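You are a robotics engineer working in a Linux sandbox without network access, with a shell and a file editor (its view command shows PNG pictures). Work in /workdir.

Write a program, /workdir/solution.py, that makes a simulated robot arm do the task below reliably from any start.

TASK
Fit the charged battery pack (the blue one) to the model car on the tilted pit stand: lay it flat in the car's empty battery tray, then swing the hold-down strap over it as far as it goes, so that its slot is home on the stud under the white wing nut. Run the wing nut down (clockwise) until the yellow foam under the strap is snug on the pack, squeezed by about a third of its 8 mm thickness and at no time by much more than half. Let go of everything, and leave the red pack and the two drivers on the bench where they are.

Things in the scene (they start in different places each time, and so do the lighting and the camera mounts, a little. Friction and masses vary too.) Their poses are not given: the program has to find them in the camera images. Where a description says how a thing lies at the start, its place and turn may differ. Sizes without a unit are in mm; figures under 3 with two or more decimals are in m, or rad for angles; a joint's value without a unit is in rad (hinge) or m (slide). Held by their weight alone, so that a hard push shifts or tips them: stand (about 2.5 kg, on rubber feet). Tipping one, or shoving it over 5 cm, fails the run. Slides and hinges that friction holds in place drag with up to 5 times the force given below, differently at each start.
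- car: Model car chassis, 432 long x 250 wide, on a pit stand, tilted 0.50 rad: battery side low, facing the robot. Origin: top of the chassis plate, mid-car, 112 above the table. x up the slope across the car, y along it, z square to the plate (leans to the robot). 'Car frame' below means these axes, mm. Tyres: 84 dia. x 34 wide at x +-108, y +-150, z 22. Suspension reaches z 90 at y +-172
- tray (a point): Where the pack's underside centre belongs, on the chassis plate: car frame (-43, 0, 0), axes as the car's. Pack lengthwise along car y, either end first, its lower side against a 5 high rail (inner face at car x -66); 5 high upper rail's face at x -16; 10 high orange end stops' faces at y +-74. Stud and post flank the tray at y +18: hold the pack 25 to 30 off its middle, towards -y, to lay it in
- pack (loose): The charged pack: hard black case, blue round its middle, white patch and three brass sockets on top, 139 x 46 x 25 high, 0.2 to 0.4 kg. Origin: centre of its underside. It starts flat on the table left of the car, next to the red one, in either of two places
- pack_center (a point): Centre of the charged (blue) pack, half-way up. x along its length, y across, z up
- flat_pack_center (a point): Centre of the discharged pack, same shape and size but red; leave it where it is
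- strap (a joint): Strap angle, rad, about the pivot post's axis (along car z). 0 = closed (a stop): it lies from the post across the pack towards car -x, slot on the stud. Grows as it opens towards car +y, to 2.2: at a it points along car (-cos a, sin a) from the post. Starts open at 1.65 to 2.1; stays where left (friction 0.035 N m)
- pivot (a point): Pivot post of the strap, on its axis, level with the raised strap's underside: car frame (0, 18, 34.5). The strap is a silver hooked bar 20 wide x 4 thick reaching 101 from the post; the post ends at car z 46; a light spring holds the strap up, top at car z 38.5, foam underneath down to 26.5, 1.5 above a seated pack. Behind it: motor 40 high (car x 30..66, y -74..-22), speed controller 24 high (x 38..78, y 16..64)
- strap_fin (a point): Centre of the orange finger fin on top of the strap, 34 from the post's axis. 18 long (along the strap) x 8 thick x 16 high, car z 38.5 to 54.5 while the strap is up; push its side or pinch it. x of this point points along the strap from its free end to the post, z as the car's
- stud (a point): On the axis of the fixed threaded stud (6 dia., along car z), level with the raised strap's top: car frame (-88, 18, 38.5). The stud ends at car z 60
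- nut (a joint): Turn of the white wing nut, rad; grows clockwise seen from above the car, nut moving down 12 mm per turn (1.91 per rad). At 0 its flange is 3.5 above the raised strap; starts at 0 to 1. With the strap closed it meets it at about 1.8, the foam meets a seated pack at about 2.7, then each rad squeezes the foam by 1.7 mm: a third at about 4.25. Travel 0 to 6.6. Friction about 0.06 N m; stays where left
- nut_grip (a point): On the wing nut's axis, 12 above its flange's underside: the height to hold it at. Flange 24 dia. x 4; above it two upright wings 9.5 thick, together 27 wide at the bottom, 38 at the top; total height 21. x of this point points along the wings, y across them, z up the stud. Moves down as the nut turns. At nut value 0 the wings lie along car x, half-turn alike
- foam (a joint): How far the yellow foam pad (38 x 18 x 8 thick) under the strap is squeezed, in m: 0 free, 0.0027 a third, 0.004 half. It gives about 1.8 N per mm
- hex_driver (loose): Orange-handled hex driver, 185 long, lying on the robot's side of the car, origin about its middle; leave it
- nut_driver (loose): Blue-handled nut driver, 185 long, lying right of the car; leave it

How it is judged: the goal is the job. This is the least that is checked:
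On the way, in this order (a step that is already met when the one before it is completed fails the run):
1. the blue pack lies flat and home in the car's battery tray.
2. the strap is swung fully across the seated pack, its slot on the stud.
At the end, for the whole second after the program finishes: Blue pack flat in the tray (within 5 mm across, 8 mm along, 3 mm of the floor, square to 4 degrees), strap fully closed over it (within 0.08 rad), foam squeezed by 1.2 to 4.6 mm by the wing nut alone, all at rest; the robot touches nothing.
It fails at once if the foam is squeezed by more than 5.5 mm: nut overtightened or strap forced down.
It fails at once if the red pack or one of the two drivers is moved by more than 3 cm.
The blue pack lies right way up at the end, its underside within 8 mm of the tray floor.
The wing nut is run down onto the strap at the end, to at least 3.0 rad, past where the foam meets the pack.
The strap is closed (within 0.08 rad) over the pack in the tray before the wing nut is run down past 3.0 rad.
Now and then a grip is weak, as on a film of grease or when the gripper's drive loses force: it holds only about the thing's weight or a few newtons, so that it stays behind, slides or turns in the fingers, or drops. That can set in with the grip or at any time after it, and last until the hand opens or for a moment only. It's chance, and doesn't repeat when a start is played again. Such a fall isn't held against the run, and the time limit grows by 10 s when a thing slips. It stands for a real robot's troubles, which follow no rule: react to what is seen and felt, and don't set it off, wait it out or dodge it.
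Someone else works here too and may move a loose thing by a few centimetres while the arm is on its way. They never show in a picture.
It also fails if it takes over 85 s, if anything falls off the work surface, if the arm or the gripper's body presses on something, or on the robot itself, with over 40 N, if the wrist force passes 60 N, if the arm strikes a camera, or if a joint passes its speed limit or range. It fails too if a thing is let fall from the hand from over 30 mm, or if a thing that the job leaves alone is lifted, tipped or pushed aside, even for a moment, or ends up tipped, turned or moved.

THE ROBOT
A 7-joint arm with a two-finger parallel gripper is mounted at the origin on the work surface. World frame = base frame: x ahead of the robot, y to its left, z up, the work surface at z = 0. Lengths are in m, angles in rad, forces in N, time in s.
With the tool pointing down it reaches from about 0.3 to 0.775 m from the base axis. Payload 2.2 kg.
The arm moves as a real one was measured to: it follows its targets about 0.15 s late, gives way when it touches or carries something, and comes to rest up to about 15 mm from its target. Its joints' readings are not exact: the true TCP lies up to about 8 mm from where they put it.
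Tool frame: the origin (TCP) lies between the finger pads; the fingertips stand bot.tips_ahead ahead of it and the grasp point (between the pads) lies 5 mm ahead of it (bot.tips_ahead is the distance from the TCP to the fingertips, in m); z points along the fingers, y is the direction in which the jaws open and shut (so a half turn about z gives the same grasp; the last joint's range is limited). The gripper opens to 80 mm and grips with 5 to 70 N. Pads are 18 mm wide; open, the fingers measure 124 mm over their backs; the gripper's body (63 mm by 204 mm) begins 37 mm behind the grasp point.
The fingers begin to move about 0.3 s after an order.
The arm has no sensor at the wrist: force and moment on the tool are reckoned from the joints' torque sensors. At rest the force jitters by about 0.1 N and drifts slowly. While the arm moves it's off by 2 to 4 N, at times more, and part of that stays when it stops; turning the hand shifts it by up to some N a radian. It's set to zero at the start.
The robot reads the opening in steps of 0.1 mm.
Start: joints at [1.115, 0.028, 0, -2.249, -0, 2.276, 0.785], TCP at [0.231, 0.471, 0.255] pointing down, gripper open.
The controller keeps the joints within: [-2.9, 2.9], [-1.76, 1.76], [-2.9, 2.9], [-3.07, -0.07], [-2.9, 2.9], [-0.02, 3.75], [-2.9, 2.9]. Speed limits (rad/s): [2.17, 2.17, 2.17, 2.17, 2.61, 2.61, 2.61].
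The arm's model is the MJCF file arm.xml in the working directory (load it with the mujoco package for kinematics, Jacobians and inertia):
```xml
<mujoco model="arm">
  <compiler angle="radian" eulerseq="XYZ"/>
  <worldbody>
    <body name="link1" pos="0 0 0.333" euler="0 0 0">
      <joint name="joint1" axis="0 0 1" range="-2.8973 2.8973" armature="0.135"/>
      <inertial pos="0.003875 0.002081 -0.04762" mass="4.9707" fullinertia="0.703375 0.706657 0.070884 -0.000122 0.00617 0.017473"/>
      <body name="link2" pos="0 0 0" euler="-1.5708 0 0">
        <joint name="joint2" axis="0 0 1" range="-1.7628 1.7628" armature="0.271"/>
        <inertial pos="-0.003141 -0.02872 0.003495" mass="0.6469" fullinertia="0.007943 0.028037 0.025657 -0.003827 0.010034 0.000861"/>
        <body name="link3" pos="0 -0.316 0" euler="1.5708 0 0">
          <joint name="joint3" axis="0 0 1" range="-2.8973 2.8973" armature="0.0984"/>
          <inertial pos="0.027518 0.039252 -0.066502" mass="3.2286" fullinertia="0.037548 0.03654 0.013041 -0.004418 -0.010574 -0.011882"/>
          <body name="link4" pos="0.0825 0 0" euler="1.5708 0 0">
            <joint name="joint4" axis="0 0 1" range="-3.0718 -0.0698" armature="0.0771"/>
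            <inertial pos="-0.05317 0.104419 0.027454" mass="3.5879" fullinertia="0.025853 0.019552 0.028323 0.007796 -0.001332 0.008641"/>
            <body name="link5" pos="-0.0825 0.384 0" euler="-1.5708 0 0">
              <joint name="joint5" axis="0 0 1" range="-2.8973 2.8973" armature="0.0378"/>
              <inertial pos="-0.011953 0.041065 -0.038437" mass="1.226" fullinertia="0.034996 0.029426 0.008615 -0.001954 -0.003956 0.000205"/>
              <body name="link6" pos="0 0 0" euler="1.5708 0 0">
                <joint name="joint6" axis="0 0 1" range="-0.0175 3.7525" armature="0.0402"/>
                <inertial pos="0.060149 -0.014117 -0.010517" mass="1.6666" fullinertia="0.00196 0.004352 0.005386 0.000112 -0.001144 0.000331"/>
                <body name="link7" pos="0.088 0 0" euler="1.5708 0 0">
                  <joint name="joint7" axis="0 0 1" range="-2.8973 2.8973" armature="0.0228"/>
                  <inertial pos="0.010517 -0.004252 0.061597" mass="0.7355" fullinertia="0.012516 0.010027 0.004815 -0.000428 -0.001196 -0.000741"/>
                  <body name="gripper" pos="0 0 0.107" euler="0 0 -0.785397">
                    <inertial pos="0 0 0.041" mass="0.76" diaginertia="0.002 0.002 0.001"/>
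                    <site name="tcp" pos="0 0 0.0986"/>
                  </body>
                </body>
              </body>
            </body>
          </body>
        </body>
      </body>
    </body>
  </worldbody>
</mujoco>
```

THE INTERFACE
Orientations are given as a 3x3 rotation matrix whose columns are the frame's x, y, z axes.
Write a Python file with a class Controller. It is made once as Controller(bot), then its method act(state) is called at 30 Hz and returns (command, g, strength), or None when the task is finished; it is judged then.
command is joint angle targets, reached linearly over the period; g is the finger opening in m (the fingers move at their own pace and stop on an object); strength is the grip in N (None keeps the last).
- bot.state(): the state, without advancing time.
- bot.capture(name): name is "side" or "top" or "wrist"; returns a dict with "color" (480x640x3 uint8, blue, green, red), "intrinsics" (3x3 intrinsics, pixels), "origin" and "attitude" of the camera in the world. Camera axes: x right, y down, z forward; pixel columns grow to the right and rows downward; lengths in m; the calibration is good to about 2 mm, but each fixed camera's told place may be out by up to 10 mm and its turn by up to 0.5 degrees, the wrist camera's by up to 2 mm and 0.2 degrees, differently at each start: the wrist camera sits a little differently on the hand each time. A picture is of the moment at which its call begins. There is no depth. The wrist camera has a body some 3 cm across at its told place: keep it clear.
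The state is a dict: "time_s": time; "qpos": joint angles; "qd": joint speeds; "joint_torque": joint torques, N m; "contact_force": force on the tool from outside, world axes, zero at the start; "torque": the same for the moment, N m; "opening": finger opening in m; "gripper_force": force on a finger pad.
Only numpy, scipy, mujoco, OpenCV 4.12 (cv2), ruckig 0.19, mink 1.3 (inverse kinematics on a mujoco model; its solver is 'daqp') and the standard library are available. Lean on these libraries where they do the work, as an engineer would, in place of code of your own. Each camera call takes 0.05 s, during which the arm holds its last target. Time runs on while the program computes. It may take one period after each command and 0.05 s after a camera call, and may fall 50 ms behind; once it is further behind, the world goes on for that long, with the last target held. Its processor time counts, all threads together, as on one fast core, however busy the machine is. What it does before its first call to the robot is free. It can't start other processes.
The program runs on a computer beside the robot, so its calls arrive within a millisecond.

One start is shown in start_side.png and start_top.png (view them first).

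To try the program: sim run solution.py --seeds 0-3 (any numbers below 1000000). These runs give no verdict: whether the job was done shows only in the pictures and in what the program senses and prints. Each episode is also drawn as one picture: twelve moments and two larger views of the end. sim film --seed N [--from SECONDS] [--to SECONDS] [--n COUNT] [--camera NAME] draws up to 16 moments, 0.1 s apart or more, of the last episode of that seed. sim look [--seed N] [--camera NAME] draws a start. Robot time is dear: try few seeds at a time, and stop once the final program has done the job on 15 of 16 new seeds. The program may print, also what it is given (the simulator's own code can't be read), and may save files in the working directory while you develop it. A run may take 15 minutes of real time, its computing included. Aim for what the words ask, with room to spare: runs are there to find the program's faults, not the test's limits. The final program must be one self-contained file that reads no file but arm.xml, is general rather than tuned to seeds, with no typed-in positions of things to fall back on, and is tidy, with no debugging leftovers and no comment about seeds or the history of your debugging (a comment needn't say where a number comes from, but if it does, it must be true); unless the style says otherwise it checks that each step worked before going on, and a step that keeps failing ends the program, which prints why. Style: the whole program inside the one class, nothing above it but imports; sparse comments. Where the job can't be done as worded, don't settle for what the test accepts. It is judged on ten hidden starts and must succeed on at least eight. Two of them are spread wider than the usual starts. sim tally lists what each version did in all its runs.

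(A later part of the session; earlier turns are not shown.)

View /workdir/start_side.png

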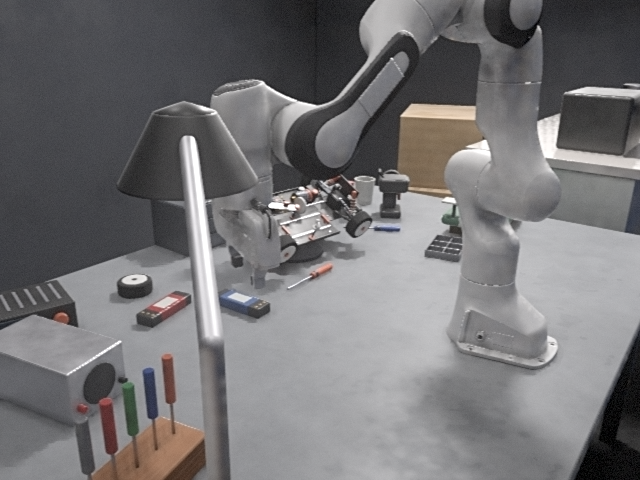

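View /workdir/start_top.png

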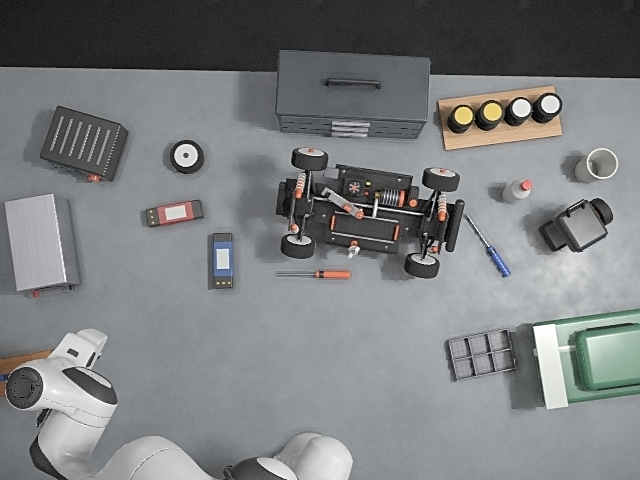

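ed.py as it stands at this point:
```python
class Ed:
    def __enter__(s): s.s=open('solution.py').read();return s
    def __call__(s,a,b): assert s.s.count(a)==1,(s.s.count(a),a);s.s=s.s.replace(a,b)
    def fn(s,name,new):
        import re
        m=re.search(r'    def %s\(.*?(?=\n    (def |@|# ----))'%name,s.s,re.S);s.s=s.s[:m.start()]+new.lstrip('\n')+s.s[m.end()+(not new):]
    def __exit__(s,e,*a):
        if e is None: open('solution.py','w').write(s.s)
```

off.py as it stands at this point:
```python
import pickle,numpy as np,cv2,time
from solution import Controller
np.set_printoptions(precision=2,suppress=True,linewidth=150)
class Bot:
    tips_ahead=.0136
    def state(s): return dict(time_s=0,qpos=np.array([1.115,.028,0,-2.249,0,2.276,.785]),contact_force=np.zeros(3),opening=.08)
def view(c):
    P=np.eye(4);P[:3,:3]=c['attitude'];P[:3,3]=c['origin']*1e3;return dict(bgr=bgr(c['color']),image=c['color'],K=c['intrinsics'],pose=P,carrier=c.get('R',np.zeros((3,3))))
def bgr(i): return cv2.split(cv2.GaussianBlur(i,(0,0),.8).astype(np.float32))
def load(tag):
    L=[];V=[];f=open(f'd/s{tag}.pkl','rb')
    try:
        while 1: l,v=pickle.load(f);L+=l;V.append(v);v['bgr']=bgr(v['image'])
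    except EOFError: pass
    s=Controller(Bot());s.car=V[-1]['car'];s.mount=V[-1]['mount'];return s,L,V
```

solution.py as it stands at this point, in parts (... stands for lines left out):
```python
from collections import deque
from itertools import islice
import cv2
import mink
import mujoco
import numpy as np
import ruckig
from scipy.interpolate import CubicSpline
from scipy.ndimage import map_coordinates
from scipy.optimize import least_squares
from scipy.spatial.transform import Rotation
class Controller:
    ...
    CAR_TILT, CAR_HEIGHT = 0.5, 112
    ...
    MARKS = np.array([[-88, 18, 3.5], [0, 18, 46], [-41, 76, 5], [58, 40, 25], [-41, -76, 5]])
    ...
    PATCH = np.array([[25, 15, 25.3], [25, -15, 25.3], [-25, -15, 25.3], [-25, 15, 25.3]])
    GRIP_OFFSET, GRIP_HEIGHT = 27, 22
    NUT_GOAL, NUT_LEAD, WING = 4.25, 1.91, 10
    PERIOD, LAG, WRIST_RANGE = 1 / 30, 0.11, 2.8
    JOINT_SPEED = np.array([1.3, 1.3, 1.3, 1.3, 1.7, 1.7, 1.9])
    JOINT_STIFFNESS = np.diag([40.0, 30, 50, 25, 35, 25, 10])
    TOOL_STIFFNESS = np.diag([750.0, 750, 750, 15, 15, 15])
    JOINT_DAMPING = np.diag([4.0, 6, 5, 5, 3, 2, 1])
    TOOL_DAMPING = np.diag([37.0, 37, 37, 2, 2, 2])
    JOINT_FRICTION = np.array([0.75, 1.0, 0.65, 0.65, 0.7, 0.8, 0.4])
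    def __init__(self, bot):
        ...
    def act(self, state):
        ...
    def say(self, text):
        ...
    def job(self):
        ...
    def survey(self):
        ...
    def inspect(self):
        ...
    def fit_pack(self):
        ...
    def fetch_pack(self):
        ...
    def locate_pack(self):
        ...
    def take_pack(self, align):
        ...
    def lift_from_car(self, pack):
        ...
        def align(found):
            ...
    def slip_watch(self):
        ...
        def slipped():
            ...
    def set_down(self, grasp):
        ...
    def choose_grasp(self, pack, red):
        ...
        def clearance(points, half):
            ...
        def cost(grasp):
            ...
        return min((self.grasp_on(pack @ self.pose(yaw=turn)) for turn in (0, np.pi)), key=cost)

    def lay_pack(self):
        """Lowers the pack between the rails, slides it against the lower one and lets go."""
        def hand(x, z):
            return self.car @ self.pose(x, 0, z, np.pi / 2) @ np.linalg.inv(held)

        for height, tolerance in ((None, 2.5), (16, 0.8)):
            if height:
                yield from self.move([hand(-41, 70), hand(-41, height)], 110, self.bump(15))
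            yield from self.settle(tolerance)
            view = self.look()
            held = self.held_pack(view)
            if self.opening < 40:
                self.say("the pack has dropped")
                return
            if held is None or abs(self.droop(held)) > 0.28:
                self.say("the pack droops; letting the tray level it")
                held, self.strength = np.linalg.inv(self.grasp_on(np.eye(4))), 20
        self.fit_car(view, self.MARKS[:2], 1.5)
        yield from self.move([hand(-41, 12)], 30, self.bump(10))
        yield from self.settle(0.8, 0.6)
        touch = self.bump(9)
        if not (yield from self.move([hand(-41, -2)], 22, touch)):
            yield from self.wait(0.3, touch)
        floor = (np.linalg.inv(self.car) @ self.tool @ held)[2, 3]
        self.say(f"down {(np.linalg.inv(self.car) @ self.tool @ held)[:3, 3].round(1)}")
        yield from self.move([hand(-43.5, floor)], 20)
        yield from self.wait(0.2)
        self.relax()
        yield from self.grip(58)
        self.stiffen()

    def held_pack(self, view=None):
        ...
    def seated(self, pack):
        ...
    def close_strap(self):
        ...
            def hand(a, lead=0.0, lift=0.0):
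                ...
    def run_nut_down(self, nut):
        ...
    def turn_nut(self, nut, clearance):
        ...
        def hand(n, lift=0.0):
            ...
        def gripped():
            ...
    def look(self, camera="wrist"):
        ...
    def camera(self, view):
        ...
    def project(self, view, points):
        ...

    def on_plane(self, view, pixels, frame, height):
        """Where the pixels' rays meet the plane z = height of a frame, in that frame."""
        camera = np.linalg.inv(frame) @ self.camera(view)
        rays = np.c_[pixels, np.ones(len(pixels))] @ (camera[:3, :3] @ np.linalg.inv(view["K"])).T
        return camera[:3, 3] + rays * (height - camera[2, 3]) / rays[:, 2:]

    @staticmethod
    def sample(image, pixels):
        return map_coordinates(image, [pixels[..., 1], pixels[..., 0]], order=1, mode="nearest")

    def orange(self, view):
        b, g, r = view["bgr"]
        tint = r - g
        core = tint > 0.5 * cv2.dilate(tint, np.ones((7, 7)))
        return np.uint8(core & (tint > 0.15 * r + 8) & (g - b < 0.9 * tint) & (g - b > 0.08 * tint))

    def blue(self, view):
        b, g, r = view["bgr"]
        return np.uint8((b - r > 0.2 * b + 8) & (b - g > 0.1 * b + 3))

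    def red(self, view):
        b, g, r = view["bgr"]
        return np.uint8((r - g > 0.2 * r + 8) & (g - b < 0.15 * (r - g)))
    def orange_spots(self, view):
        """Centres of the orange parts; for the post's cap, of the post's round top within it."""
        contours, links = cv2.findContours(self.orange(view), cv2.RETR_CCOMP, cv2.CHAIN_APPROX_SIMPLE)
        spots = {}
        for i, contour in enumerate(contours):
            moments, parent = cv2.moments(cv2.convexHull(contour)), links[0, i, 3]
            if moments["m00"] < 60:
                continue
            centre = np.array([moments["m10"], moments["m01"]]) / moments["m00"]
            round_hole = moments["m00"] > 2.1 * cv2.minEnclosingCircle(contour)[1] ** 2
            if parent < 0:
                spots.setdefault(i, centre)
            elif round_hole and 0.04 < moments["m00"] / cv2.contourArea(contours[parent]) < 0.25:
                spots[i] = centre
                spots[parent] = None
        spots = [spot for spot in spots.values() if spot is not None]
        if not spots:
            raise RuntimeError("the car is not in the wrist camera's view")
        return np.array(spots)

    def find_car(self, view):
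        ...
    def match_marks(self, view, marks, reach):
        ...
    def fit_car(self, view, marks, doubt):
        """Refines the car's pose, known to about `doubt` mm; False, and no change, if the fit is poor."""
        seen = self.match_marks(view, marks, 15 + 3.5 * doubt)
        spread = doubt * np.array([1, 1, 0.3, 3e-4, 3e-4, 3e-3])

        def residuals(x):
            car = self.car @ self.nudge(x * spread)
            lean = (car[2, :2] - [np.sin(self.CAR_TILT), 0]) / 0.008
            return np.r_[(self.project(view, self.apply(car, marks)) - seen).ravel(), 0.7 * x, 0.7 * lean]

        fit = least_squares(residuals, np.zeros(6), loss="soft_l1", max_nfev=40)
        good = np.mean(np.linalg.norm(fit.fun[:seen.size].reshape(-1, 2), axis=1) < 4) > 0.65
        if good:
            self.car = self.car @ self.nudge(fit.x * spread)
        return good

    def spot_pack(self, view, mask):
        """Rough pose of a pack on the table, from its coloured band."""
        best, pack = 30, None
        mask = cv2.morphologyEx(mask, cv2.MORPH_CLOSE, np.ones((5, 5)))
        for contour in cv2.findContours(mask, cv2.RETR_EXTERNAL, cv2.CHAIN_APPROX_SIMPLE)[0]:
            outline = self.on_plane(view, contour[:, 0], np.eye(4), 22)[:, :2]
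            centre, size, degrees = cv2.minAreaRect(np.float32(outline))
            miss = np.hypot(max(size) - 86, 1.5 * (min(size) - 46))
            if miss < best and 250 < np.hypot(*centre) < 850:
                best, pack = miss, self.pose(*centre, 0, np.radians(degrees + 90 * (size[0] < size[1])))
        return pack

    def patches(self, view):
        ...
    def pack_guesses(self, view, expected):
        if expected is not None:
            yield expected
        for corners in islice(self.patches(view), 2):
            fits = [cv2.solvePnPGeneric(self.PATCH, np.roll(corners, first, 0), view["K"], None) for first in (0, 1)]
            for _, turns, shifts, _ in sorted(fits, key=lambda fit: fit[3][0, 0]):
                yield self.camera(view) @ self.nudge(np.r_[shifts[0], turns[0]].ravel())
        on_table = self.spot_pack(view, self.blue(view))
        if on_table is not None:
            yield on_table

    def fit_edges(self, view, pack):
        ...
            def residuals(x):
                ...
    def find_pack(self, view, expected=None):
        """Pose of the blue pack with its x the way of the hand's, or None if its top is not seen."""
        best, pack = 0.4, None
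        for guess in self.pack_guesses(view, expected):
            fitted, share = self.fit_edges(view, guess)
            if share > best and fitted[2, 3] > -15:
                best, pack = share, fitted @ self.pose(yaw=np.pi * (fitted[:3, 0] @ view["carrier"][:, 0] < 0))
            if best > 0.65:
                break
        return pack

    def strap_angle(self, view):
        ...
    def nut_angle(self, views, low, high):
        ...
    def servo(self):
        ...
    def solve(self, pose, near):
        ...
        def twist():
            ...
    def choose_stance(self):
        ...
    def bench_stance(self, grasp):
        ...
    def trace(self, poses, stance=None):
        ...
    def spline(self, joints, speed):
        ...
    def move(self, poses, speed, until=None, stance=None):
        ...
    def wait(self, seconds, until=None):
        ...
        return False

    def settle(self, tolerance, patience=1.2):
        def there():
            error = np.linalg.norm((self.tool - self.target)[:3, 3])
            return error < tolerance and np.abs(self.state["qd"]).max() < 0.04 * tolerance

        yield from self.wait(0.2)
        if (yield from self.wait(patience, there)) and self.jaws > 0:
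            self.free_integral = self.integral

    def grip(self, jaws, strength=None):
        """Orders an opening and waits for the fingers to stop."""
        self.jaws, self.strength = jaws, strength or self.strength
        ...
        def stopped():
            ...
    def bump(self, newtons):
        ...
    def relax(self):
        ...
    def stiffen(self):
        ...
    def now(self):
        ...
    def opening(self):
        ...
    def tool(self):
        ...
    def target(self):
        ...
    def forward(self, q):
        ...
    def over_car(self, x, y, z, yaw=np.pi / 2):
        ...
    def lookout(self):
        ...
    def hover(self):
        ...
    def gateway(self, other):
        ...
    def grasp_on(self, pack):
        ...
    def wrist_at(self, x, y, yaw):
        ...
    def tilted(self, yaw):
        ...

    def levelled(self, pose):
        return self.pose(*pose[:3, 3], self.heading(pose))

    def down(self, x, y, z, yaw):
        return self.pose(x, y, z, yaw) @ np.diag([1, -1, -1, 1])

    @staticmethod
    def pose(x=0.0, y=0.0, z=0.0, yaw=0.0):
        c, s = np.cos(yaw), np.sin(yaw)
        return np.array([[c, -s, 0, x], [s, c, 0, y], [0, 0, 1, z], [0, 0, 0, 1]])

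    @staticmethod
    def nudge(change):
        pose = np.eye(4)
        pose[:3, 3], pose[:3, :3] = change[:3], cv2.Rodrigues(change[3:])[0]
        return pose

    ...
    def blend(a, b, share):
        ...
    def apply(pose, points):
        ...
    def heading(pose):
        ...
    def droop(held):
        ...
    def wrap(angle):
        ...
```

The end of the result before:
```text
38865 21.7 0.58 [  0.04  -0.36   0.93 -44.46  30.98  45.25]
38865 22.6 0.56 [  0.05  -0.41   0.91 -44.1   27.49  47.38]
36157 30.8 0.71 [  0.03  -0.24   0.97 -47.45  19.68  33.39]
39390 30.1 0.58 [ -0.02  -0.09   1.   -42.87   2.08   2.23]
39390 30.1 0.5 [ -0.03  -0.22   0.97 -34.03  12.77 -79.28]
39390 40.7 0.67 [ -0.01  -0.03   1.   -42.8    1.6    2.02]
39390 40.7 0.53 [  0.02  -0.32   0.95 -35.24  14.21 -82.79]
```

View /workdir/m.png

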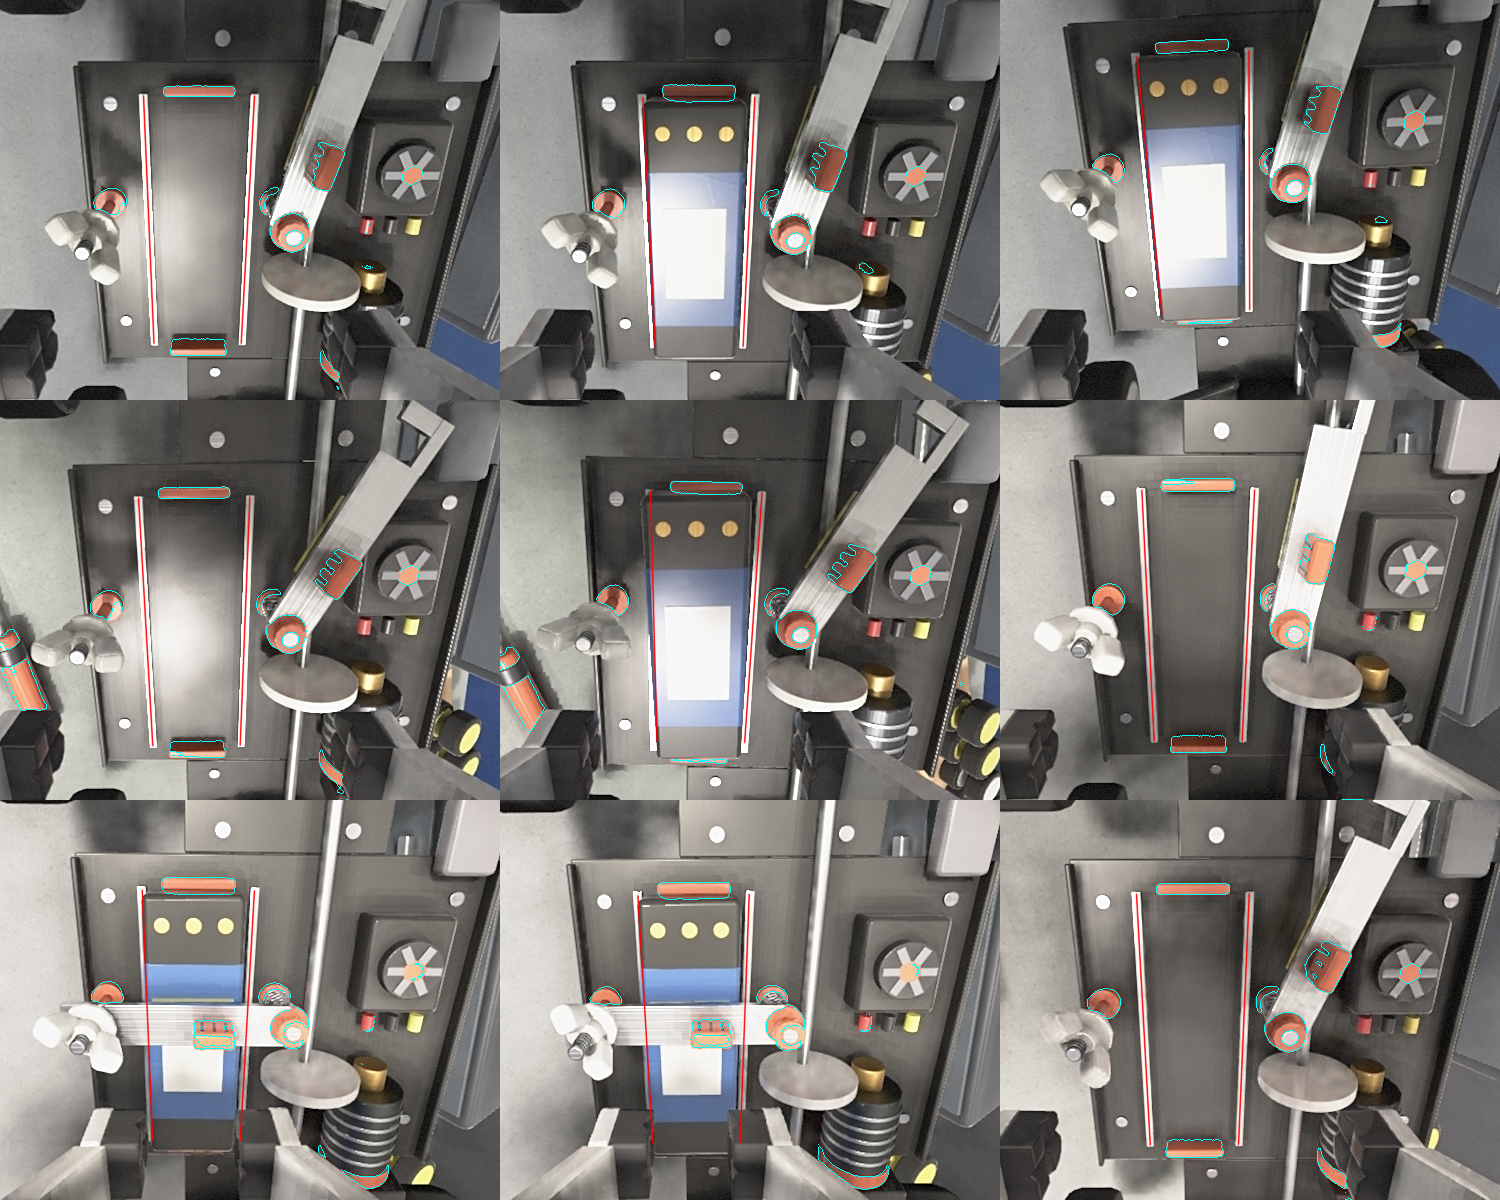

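```bash
cd /workdir; python - <<'E'
from ed import Ed
with Ed() as r:
    r.fn('orange','''
    def orange(self, view):
        b, g, r = view["bgr"]
        tint, chroma = r - g, r - b
        core = chroma > 0.5 * cv2.dilate(chroma, np.ones((7, 7)))
        yellowest = np.interp(r, (225, 245), (0.9, 1.9))  # overexposure turns orange towards yellow
        return np.uint8(core & (chroma > 0.22 * r + 10) & (g - b < yellowest * tint) & (g - b > 0.08 * tint))
''')
    r("""            return np.r_[(self.project(view, self.apply(car, marks)) - seen).ravel(), 0.7 * x, 0.7 * lean]

        fit = least_squares(residuals, np.zeros(6), loss="soft_l1", max_nfev=40)
        good = np.mean(np.linalg.norm(fit.fun[:seen.size].reshape(-1, 2), axis=1) < 4) > 0.65
        if good:
            self.car = self.car @ self.nudge(fit.x * spread)
""","""            return np.r_[self.soften(misses(car).ravel(), 1.5), 0.7 * x, 0.7 * lean]

        fitted = self.car @ self.nudge(spread * least_squares(residuals, np.zeros(6), max_nfev=60).x)
        good = np.mean(np.linalg.norm(misses(fitted), axis=1) < 4) > 0.65
        if good:
            self.car = fitted
""")
    r("""3e-4, 3e-3])

""","""3e-4, 2e-3])

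        def misses(car):
            return self.project(view, self.apply(car, marks)) - seen

""")
    r("    def orange(self",'''    @staticmethod
    def soften(misses, scale):
        """Residuals whose squares make the Cauchy loss, so that priors beside them can stay quadratic."""
        return np.sign(misses) * scale * np.sqrt(np.log1p((misses / scale) ** 2))

    def orange(self''')
    r.fn('fit_edges','''
    def fit_edges(self, view, guess):
        """Fits the edges of the patch and the band; returns the pose and the share of edges that agree."""
        lengthwise = [([x, 15 * s, 25.3], [0, s, 0]) for s in (-1, 1) for x in np.linspace(-22, 22, 12)]
        crosswise = [([x * s, y, 25.3], [s, 0, 0]) for x, half in ((25, 12), (42, 18))
                     for s in (-1, 1) for y in np.linspace(-half, half, 8)]
        points, outward = np.array(lengthwise + crosswise).transpose(1, 0, 2)
        sides, band = outward[:, 0] == 0, np.abs(points[:, 0]) > 30
        b, _, r = view["bgr"]
        spread = np.array([3, 3, 3, 0.05, 0.05, 0.05])
        pack, change = guess, np.zeros(6)
        for reach in (4.5, 2.5, 1.5):
            pixels = self.project(view, self.apply(pack, points))
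            per_mm = self.project(view, self.apply(pack, points + outward)) - pixels
            scale = np.linalg.norm(per_mm, axis=1)
            across = np.arange(-reach, reach + 0.01, 0.125)
            probes = pixels[:, None] + across[:, None] * per_mm[:, None]
            levels = np.where(band[:, None], self.sample(b, probes), self.sample(r, probes))
            falls = -np.gradient(levels, across, axis=1) / scale[:, None]
            peak = np.abs(across - across[falls.argmax(1), None]) * scale[:, None] <= 2
            weights = peak * np.maximum(falls - 0.4 * falls.max(1, keepdims=True), 1e-6)
            edges = pixels + (weights @ across / weights.sum(1))[:, None] * per_mm
            trust = (falls.max(1) > 2.5) * np.where(band, 0.2, 1)

            def misses(x):
                expected = self.project(view, self.apply(guess @ self.nudge(x * spread), points))
                return ((expected - edges) * per_mm).sum(1) / scale

            change = least_squares(lambda x: np.r_[trust * self.soften(misses(x), reach / 2), 0.3 * x],
                                   change, max_nfev=10).x
            pack = guess @ self.nudge(change * spread)
        agree = (trust > 0) & (np.abs(misses(change)) < np.where(band, 1.5 * scale, 1.2))
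        return pack, min(agree[sides].mean(), agree[~sides & ~band].mean() + 0.1, agree[band].mean() + 0.3)
''')
    r("best, pack = 0.4, None","best, pack = 0.52, None");r("if best > 0.65:","if best > 0.7:")
    r('''def spot_pack(self, view, mask):
        """Rough pose of a pack on the table, from its coloured band."""''','''def spot_pack(self, view, mask, floor=np.eye(4)):
        """Rough pose of a pack lying on the frame `floor`, from its coloured band."""''')
    r("contour[:, 0], np.eye(4), 22)","contour[:, 0], floor, 22)")
    r("""            if miss < best and 250 < np.hypot(*centre) < 850:
                best, pack = miss, self.pose(*centre, 0, np.radians(degrees + 90 * (size[0] < size[1])))""","""            found = floor @ self.pose(*centre, 0, np.radians(degrees + 90 * (size[0] < size[1])))
            if miss < best and 200 < np.hypot(*found[:2, 3]) < 850:
                best, pack = miss, found""")
    r("""        on_table = self.spot_pack(view, self.blue(view))
        if on_table is not None:
            yield on_table""","""        for floor in (np.eye(4), self.car @ self.pose(z=8)):
            spotted = self.spot_pack(view, self.blue(view), floor)
            if spotted is not None:
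                yield spotted""")
    r("self.fit_car(view, self.MARKS[:2], 1.5)","self.fit_car(view, self.MARKS[1:2], 1.5)")
    r("(16, 0.8))","(16, 1.5))")
    r(r.s[r.s.index("        if not (yield from self.move([hand(-41, -2)]"):r.s.index("        yield from self.wait(0.2)\n        self.relax()")],'''        if not (yield from self.move([hand(-41, -2)], 22, touch)):
            yield from self.wait(0.3, touch)
        for x in (-43.5, -38.5, -41):
            if not down():
                self.say("the pack rests on a rail; feeling for the tray")
                yield from self.move([hand(x, height() - 2)], 12, down)
                yield from self.wait(0.4, down)
        yield from self.move([hand(-43.5, height() - 1)], 20)
''')
    r("""        for height, tolerance in ((None, 2.5), (16, 1.5)):
            if height:
                yield from self.move([hand(-41, 70), hand(-41, height)]""","""        def height():
            return (np.linalg.inv(self.car) @ self.tool @ held)[2, 3]

        def down():
            return height() < 2.5

        for low, tolerance in ((False, 2.5), (True, 1.5)):
            if low:
                yield from self.move([hand(-41, 70), hand(-41, 16)]""")
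E
cat > t8.py <<'E'
from off import *
import glob,sys
for f in sys.argv[1:] or sorted(f[3:-4] for f in glob.glob('d/s*.pkl')):
    s,L,V=load(f);T=np.array([l[0]['time_s'] for l in L]);out=[];tm=0;s.car=None
    for v in V[2:]:
        if v['name']=='top': continue
        s.mount=v['mount'];s.car=v['car'] if s.car is None else s.car;op=L[abs(T-v['t']).argmin()][0]['opening']*1e3;P=(np.linalg.inv(s.car)@v['tool'])[:3,3]
        if abs(P-[-43,15,115]).max()<9:
            g=s.fit_car(v,s.MARKS[1:4] if v['t']>8 else s.MARKS,5 if v['t']>8 else 20);a=s.strap_angle(v);o=f"[{int(g)} y{s.heading(s.car):.3f} s{a:.2f} n{s.nut_angle([v],-.2,1.3):.2f}"
            if v['t']>8 and a>1:
                p=s.find_pack(v,s.car@s.pose(-43,yaw=np.pi/2));o+=' None' if p is None else f" {s.apply(np.linalg.inv(s.car)@p,[0,0,25]).round(1)} {s.fit_edges(v,p)[1]:.1f}"
            out.append(o+']')
        else:
            t=time.time();p=s.find_pack(v,v['tool']@np.linalg.inv(s.grasp_on(np.eye(4))) if abs(op-46)<2 or v['tool'][2,3]<30 else None);tm=max(tm,time.time()-t)
            out.append('X' if p is None else f"{100*s.droop(np.linalg.inv(v['tool'])@p):.0f}")
    print(f,round(tm,3),' '.join(out))
E
python t8.py
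```

```text
35050 0.02 [1 y-0.133 s2.07 n0.30] -0 0 1 0 1 1 1 1 1 1 1 1 [1 y-0.135 s2.08 n0.28 [-42.9  -0.3  27.2] 1.0] [1 y-0.136 s2.08 n0.28 [-42.9  -0.3  27.1] 1.0] [1 y-0.136 s-0.02 n0.26] [1 y-0.137 s0.03 n1.22]
35658 0.019 [1 y-0.186 s1.84 n0.60] -0 -0 1 0 1 0 0 1 1 1 1 1 [1 y-0.193 s1.84 n0.52 [-43.3   2.   32.6] 1.0] -7 -7 -7 -7 -6 [1 y-0.188 s1.85 n0.58 [-43.5   1.5  28.4] 1.0] [1 y-0.188 s1.85 n0.56 [-43.5   1.5  28.6] 1.0] [1 y-0.188 s-0.04 n0.58] [1 y-0.184 s-0.03 n0.66] [1 y-0.191 s0.02 n0.68]
Traceback (most recent call last):
  File "/workdir/t8.py", line 9, in <module>
    g=s.fit_car(v,s.MARKS[1:4] if v['t']>8 else s.MARKS,5 if v['t']>8 else 20);a=s.strap_angle(v);o=f"[{int(g)} y{s.heading(s.car):.3f} s{a:.2f} n{s.nut_angle([v],-.2,1.3):.2f}"
                                                                                 ~~~~~~~~~~~~~^^^
  File "/workdir/solution.py", line 600, in strap_angle
    raise RuntimeError("the strap's fin is not in sight")
RuntimeError: the strap's fin is not in sight
```

```bash
cd /workdir; sed -i 's/.max()<9:/.max()<9 and abs(op-46)>2:/; s/s.nut_angle(\[v\],-.2,1.3)/s.nut_angle([v],*((3.2,4.7) if v is V[-2] and a<.2 else (-.2,1.3)))/' t8.py; python t8.py; wc -l solution.py
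```

```text
35050 0.02 [1 y-0.133 s2.07 n0.30] -0 0 1 0 1 1 1 1 1 1 1 1 [1 y-0.135 s2.08 n0.28 [-42.9  -0.3  27.2] 1.0] [1 y-0.136 s2.08 n0.28 [-42.9  -0.3  27.1] 1.0] [1 y-0.136 s-0.02 n0.26] [1 y-0.137 s0.03 n4.22]
35658 0.018 [1 y-0.186 s1.84 n0.60] -0 -0 1 0 1 0 0 1 1 1 1 1 [1 y-0.193 s1.84 n0.52 [-43.3   2.   32.6] 1.0] -7 -7 -7 -7 -6 [1 y-0.188 s1.85 n0.58 [-43.5   1.5  28.4] 1.0] [1 y-0.188 s1.85 n0.56 [-43.5   1.5  28.6] 1.0] [1 y-0.188 s-0.04 n0.58] [1 y-0.184 s-0.03 n0.66] [1 y-0.191 s0.02 n4.28]
868 solution.py
Traceback (most recent call last):
  File "/workdir/t8.py", line 9, in <module>
    g=s.fit_car(v,s.MARKS[1:4] if v['t']>8 else s.MARKS,5 if v['t']>8 else 20);a=s.strap_angle(v);o=f"[{int(g)} y{s.heading(s.car):.3f} s{a:.2f} n{s.nut_angle([v],*((3.2,4.7) if v is V[-2] and a<.2 else (-.2,1.3))):.2f}"
                                                                                 ~~~~~~~~~~~~~^^^
  File "/workdir/solution.py", line 600, in strap_angle
    raise RuntimeError("the strap's fin is not in sight")
RuntimeError: the strap's fin is not in sight
```

```bash
cd /workdir; cat > t9.py <<'E'
from off import *
import glob,sys
I=[]
for f in sys.argv[1:] or sorted(f[3:-4] for f in glob.glob('d/s*.pkl')):
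    s,L,V=load(f);T=np.array([l[0]['time_s'] for l in L]);k=[i for i,v in enumerate(V[:-1]) if i>1 and v['name']!='top' and abs((np.linalg.inv(v['car'])@v['tool'])[:3,3]-[-43,15,115]).max()<9 and abs(L[abs(T-v['t']).argmin()][0]['opening']-.046)>.002]
    for i in (k[0],k[-2],k[-1]):
        v=V[i];s.car=V[i+1]['car'];s.mount=v['mount'];im=cv2.resize(v['image'],None,fx=2,fy=2);cv2.drawContours(im,cv2.findContours(cv2.resize(s.orange(v),None,fx=2,fy=2),1,1)[0],-1,(255,255,0))
        try: a=s.strap_angle(v)
        except RuntimeError: a=9
        c=s.project(v,s.apply(s.car,[-17,18,46] if a<1 else [5,33,46]));im=cv2.getRectSubPix(im,(250,220),tuple(c*2));cv2.putText(im,f'{f} {a:.3f}',(3,15),0,.5,(0,255,0));I.append(im)
while len(I)%6: I.append(I[0]*0)
cv2.imwrite('m.png',np.vstack([np.hstack(I[k:k+6]) for k in range(0,len(I),6)]))
E
python t9.py
```

View /workdir/m.png

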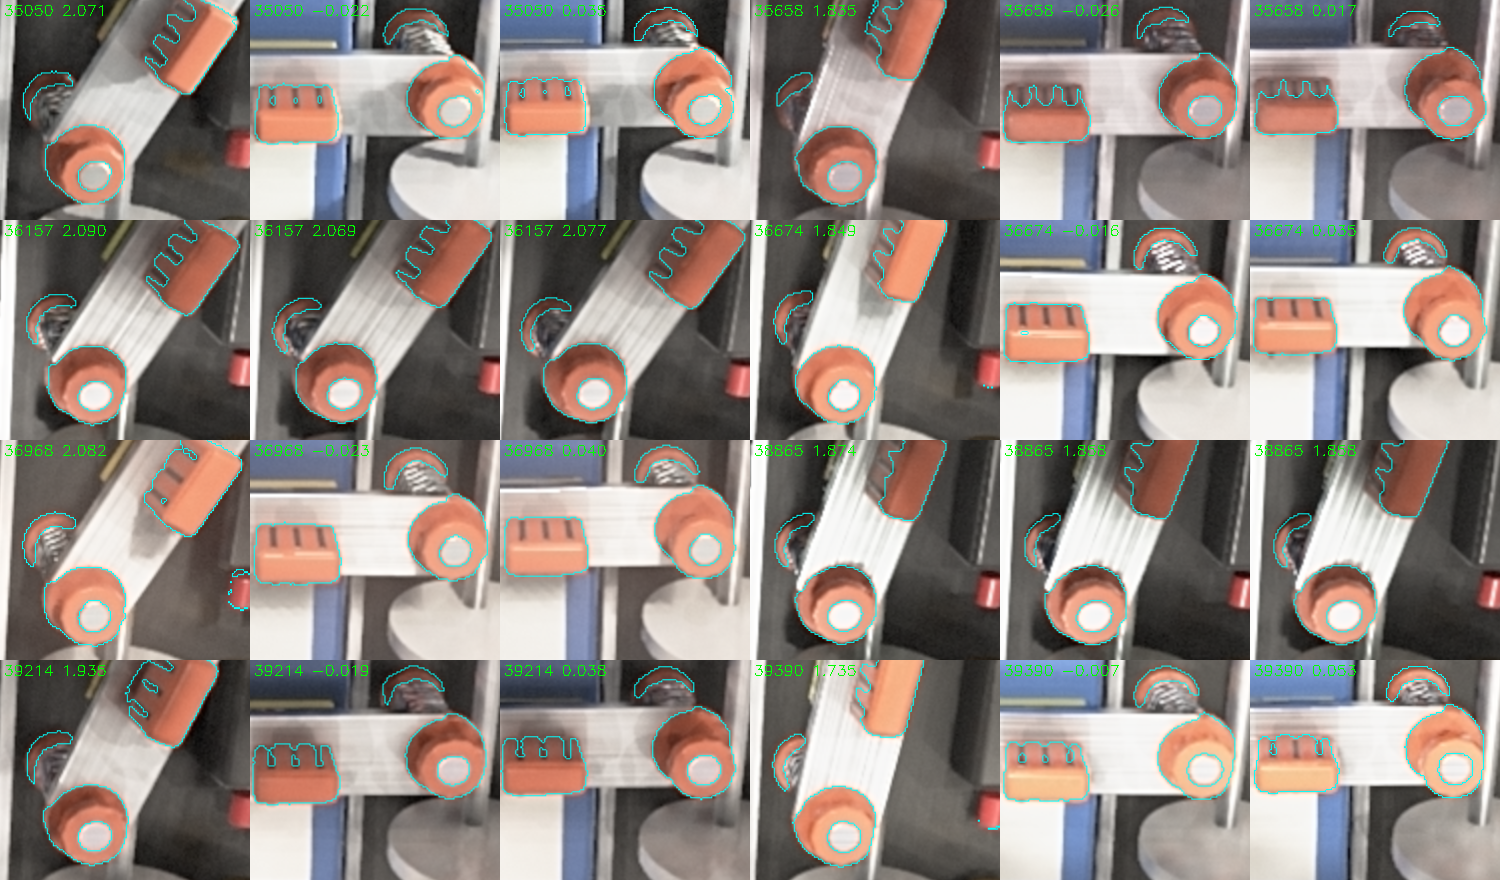

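```bash
cd /workdir; python - <<'E'
from ed import Ed
with Ed() as r:
    r("        contours, links = cv2.findContours(self.orange(view),","        mask = cv2.morphologyEx(self.orange(view), cv2.MORPH_CLOSE, np.ones((3, 3)))\n        contours, links = cv2.findContours(mask,")
    r("(g - b < yellowest * tint)","(g - b < yellowest * tint)")
s=open('t8.py').read().replace("a=s.strap_angle(v);","a=sa(s,v);").replace("for f in sys","def sa(s,v):\n    try: return s.strap_angle(v)\n    except RuntimeError: print(v['t'],s.on_plane(v,s.orange_spots(v),s.car,46.5));cv2.imwrite('m.png',np.hstack([v['image'],cv2.cvtColor(s.orange(v)*255,8)]));return 9\nfor f in sys",1);open('t8.py','w').write(s)
E
python t8.py
```

```text
35050 0.016 [1 y-0.133 s2.07 n0.30] -0 0 1 0 1 1 1 1 1 1 1 1 [1 y-0.135 s2.08 n0.28 [-42.9  -0.3  27.2] 1.0] [1 y-0.136 s2.08 n0.28 [-42.9  -0.3  27.1] 1.0] [1 y-0.134 s-0.02 n0.30] [1 y-0.135 s0.04 n4.22]
35658 0.019 [1 y-0.186 s1.84 n0.60] -0 -0 1 0 1 0 0 1 1 1 1 1 [1 y-0.193 s1.84 n0.52 [-43.3   2.   32.6] 1.0] -7 -7 -7 -7 -6 [1 y-0.188 s1.85 n0.58 [-43.5   1.5  28.4] 1.0] [1 y-0.188 s1.85 n0.56 [-43.5   1.5  28.6] 1.0] [1 y-0.188 s-0.04 n0.58] [1 y-0.184 s-0.03 n0.66] [1 y-0.191 s0.02 n4.28]
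18.7583 [[  32.82  -87.38   46.5 ]
 [ -35.37  -39.82   46.5 ]
 [-115.46   -1.51   46.5 ]
 [  72.55   -4.06   46.5 ]
 [-119.82   20.25   46.5 ]
 [   4.15   22.66   46.5 ]
 [  -6.67   38.95   46.5 ]
 [ -69.81   43.65   46.5 ]
 [  49.59   44.88   46.5 ]
 [  22.95   50.05   46.5 ]
 [ -31.58   83.54   46.5 ]]
30.7583 [[  32.6   -87.36   46.5 ]
 [ -37.15  -39.77   46.5 ]
 [-115.59   -1.07   46.5 ]
 [-119.84   20.36   46.5 ]
 [   4.04   22.6    46.5 ]
 [  -6.63   39.1    46.5 ]
 [ -69.85   43.78   46.5 ]
 [  49.53   44.96   46.5 ]
 [  22.84   50.05   46.5 ]
 [ -30.71   83.55   46.5 ]]
34.6917 [[  32.91  -87.09   46.5 ]
 [ -35.74  -39.46   46.5 ]
 [-114.29   -0.7    46.5 ]
 [  73.96   -3.59   46.5 ]
 [-118.47   20.63   46.5 ]
 [   4.14   22.52   46.5 ]
 [  -5.88   39.26   46.5 ]
 [ -69.19   43.7    46.5 ]
 [  49.98   45.04   46.5 ]
 [  22.93   49.97   46.5 ]
 [ -30.03   83.42   46.5 ]]
48.1583 [[  32.5   -87.3    46.5 ]
 [ -34.83  -39.82   46.5 ]
 [-115.42   -1.27   46.5 ]
 [  72.92   -4.31   46.5 ]
 [-119.63   20.19   46.5 ]
 [   4.1    22.54   46.5 ]
 [  -6.39   39.27   46.5 ]
 [ -69.72   43.72   46.5 ]
 [  49.69   44.88   46.5 ]
 [  22.98   50.01   46.5 ]
 [ -31.29   83.64   46.5 ]]
36157 0.025 [1 y-0.214 s2.09 n0.16] -2 -1 -0 -0 -1 -0 -0 -0 -0 -0 1 0 [0 y-0.214 s9.00 n1.26 [-41.1  17.5  50.1] 0.7] -2 -1 -1 -1 -1 [0 y-0.214 s9.00 n1.28 [-41.1  18.1  50.4] 0.7] -2 [0 y-0.214 s9.00 n1.16 [-40.7  17.7  49.7] 0.7] -2 -2 -2 -1 -1 [0 y-0.214 s9.00 n1.24 [-41.   17.6  50.1] 0.7]
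36674 0.017 [1 y-0.114 s1.85 n0.06] -0 -0 1 1 0 0 0 0 0 0 -0 -0 -0 -0 -0 [1 y-0.113 s1.85 n0.06 [-42.9   1.7  27.9] 1.0] [1 y-0.114 s1.85 n0.06 [-43.    1.6  28.3] 1.0] [1 y-0.113 s-0.01 n0.04] [1 y-0.120 s0.04 n4.26]
36968 0.016 [1 y0.074 s2.08 n0.70] 0 0 0 0 0 1 0 0 0 0 0 0 [1 y0.073 s2.08 n0.72 [-42.7  -0.4  25.1] 1.0] [1 y0.071 s2.08 n0.72 [-42.7  -0.4  25. ] 1.0] [1 y0.071 s-0.02 n0.72] [1 y0.072 s0.04 n4.24]
38865 0.029 [1 y0.077 s1.87 n0.84] 2 2 2 2 2 2 2 2 2 3 3 3 3 [1 y0.079 s1.85 n0.90 [-43.1  -1.3  23.9] 0.7] X [1 y0.079 s1.85 n0.88 [-43.2  -1.3  24. ] 0.6] X [1 y0.080 s1.86 n0.88 [-43.1  -1.4  23.9] 0.6] X [1 y0.082 s1.86 n0.88 [-43.2  -1.4  23.6] 0.6]
39214 0.035 [1 y-0.077 s1.93 n0.96] 0 -0 -0 -0 -0 1 -0 -0 0 -0 0 0 0 0 -0 0 0 0 0 -0 -0 [1 y-0.076 s1.94 n1.00 [-43.2   0.5  25.7] 1.0] [1 y-0.076 s1.93 n1.04 [-43.4   0.9  26.2] 1.0] [1 y-0.077 s-0.02 n0.98] [1 y-0.078 s0.04 n4.24]
39390 0.014 [1 y-0.164 s1.74 n0.50] 2 2 2 2 3 3 3 2 2 2 2 2 [1 y-0.159 s1.73 n0.50 [-43.3   0.8  26.1] 1.0] [1 y-0.158 s1.74 n0.50 [-43.3   0.7  26.2] 1.0] [1 y-0.160 s-0.01 n0.52] [1 y-0.157 s0.05 n4.28]
```

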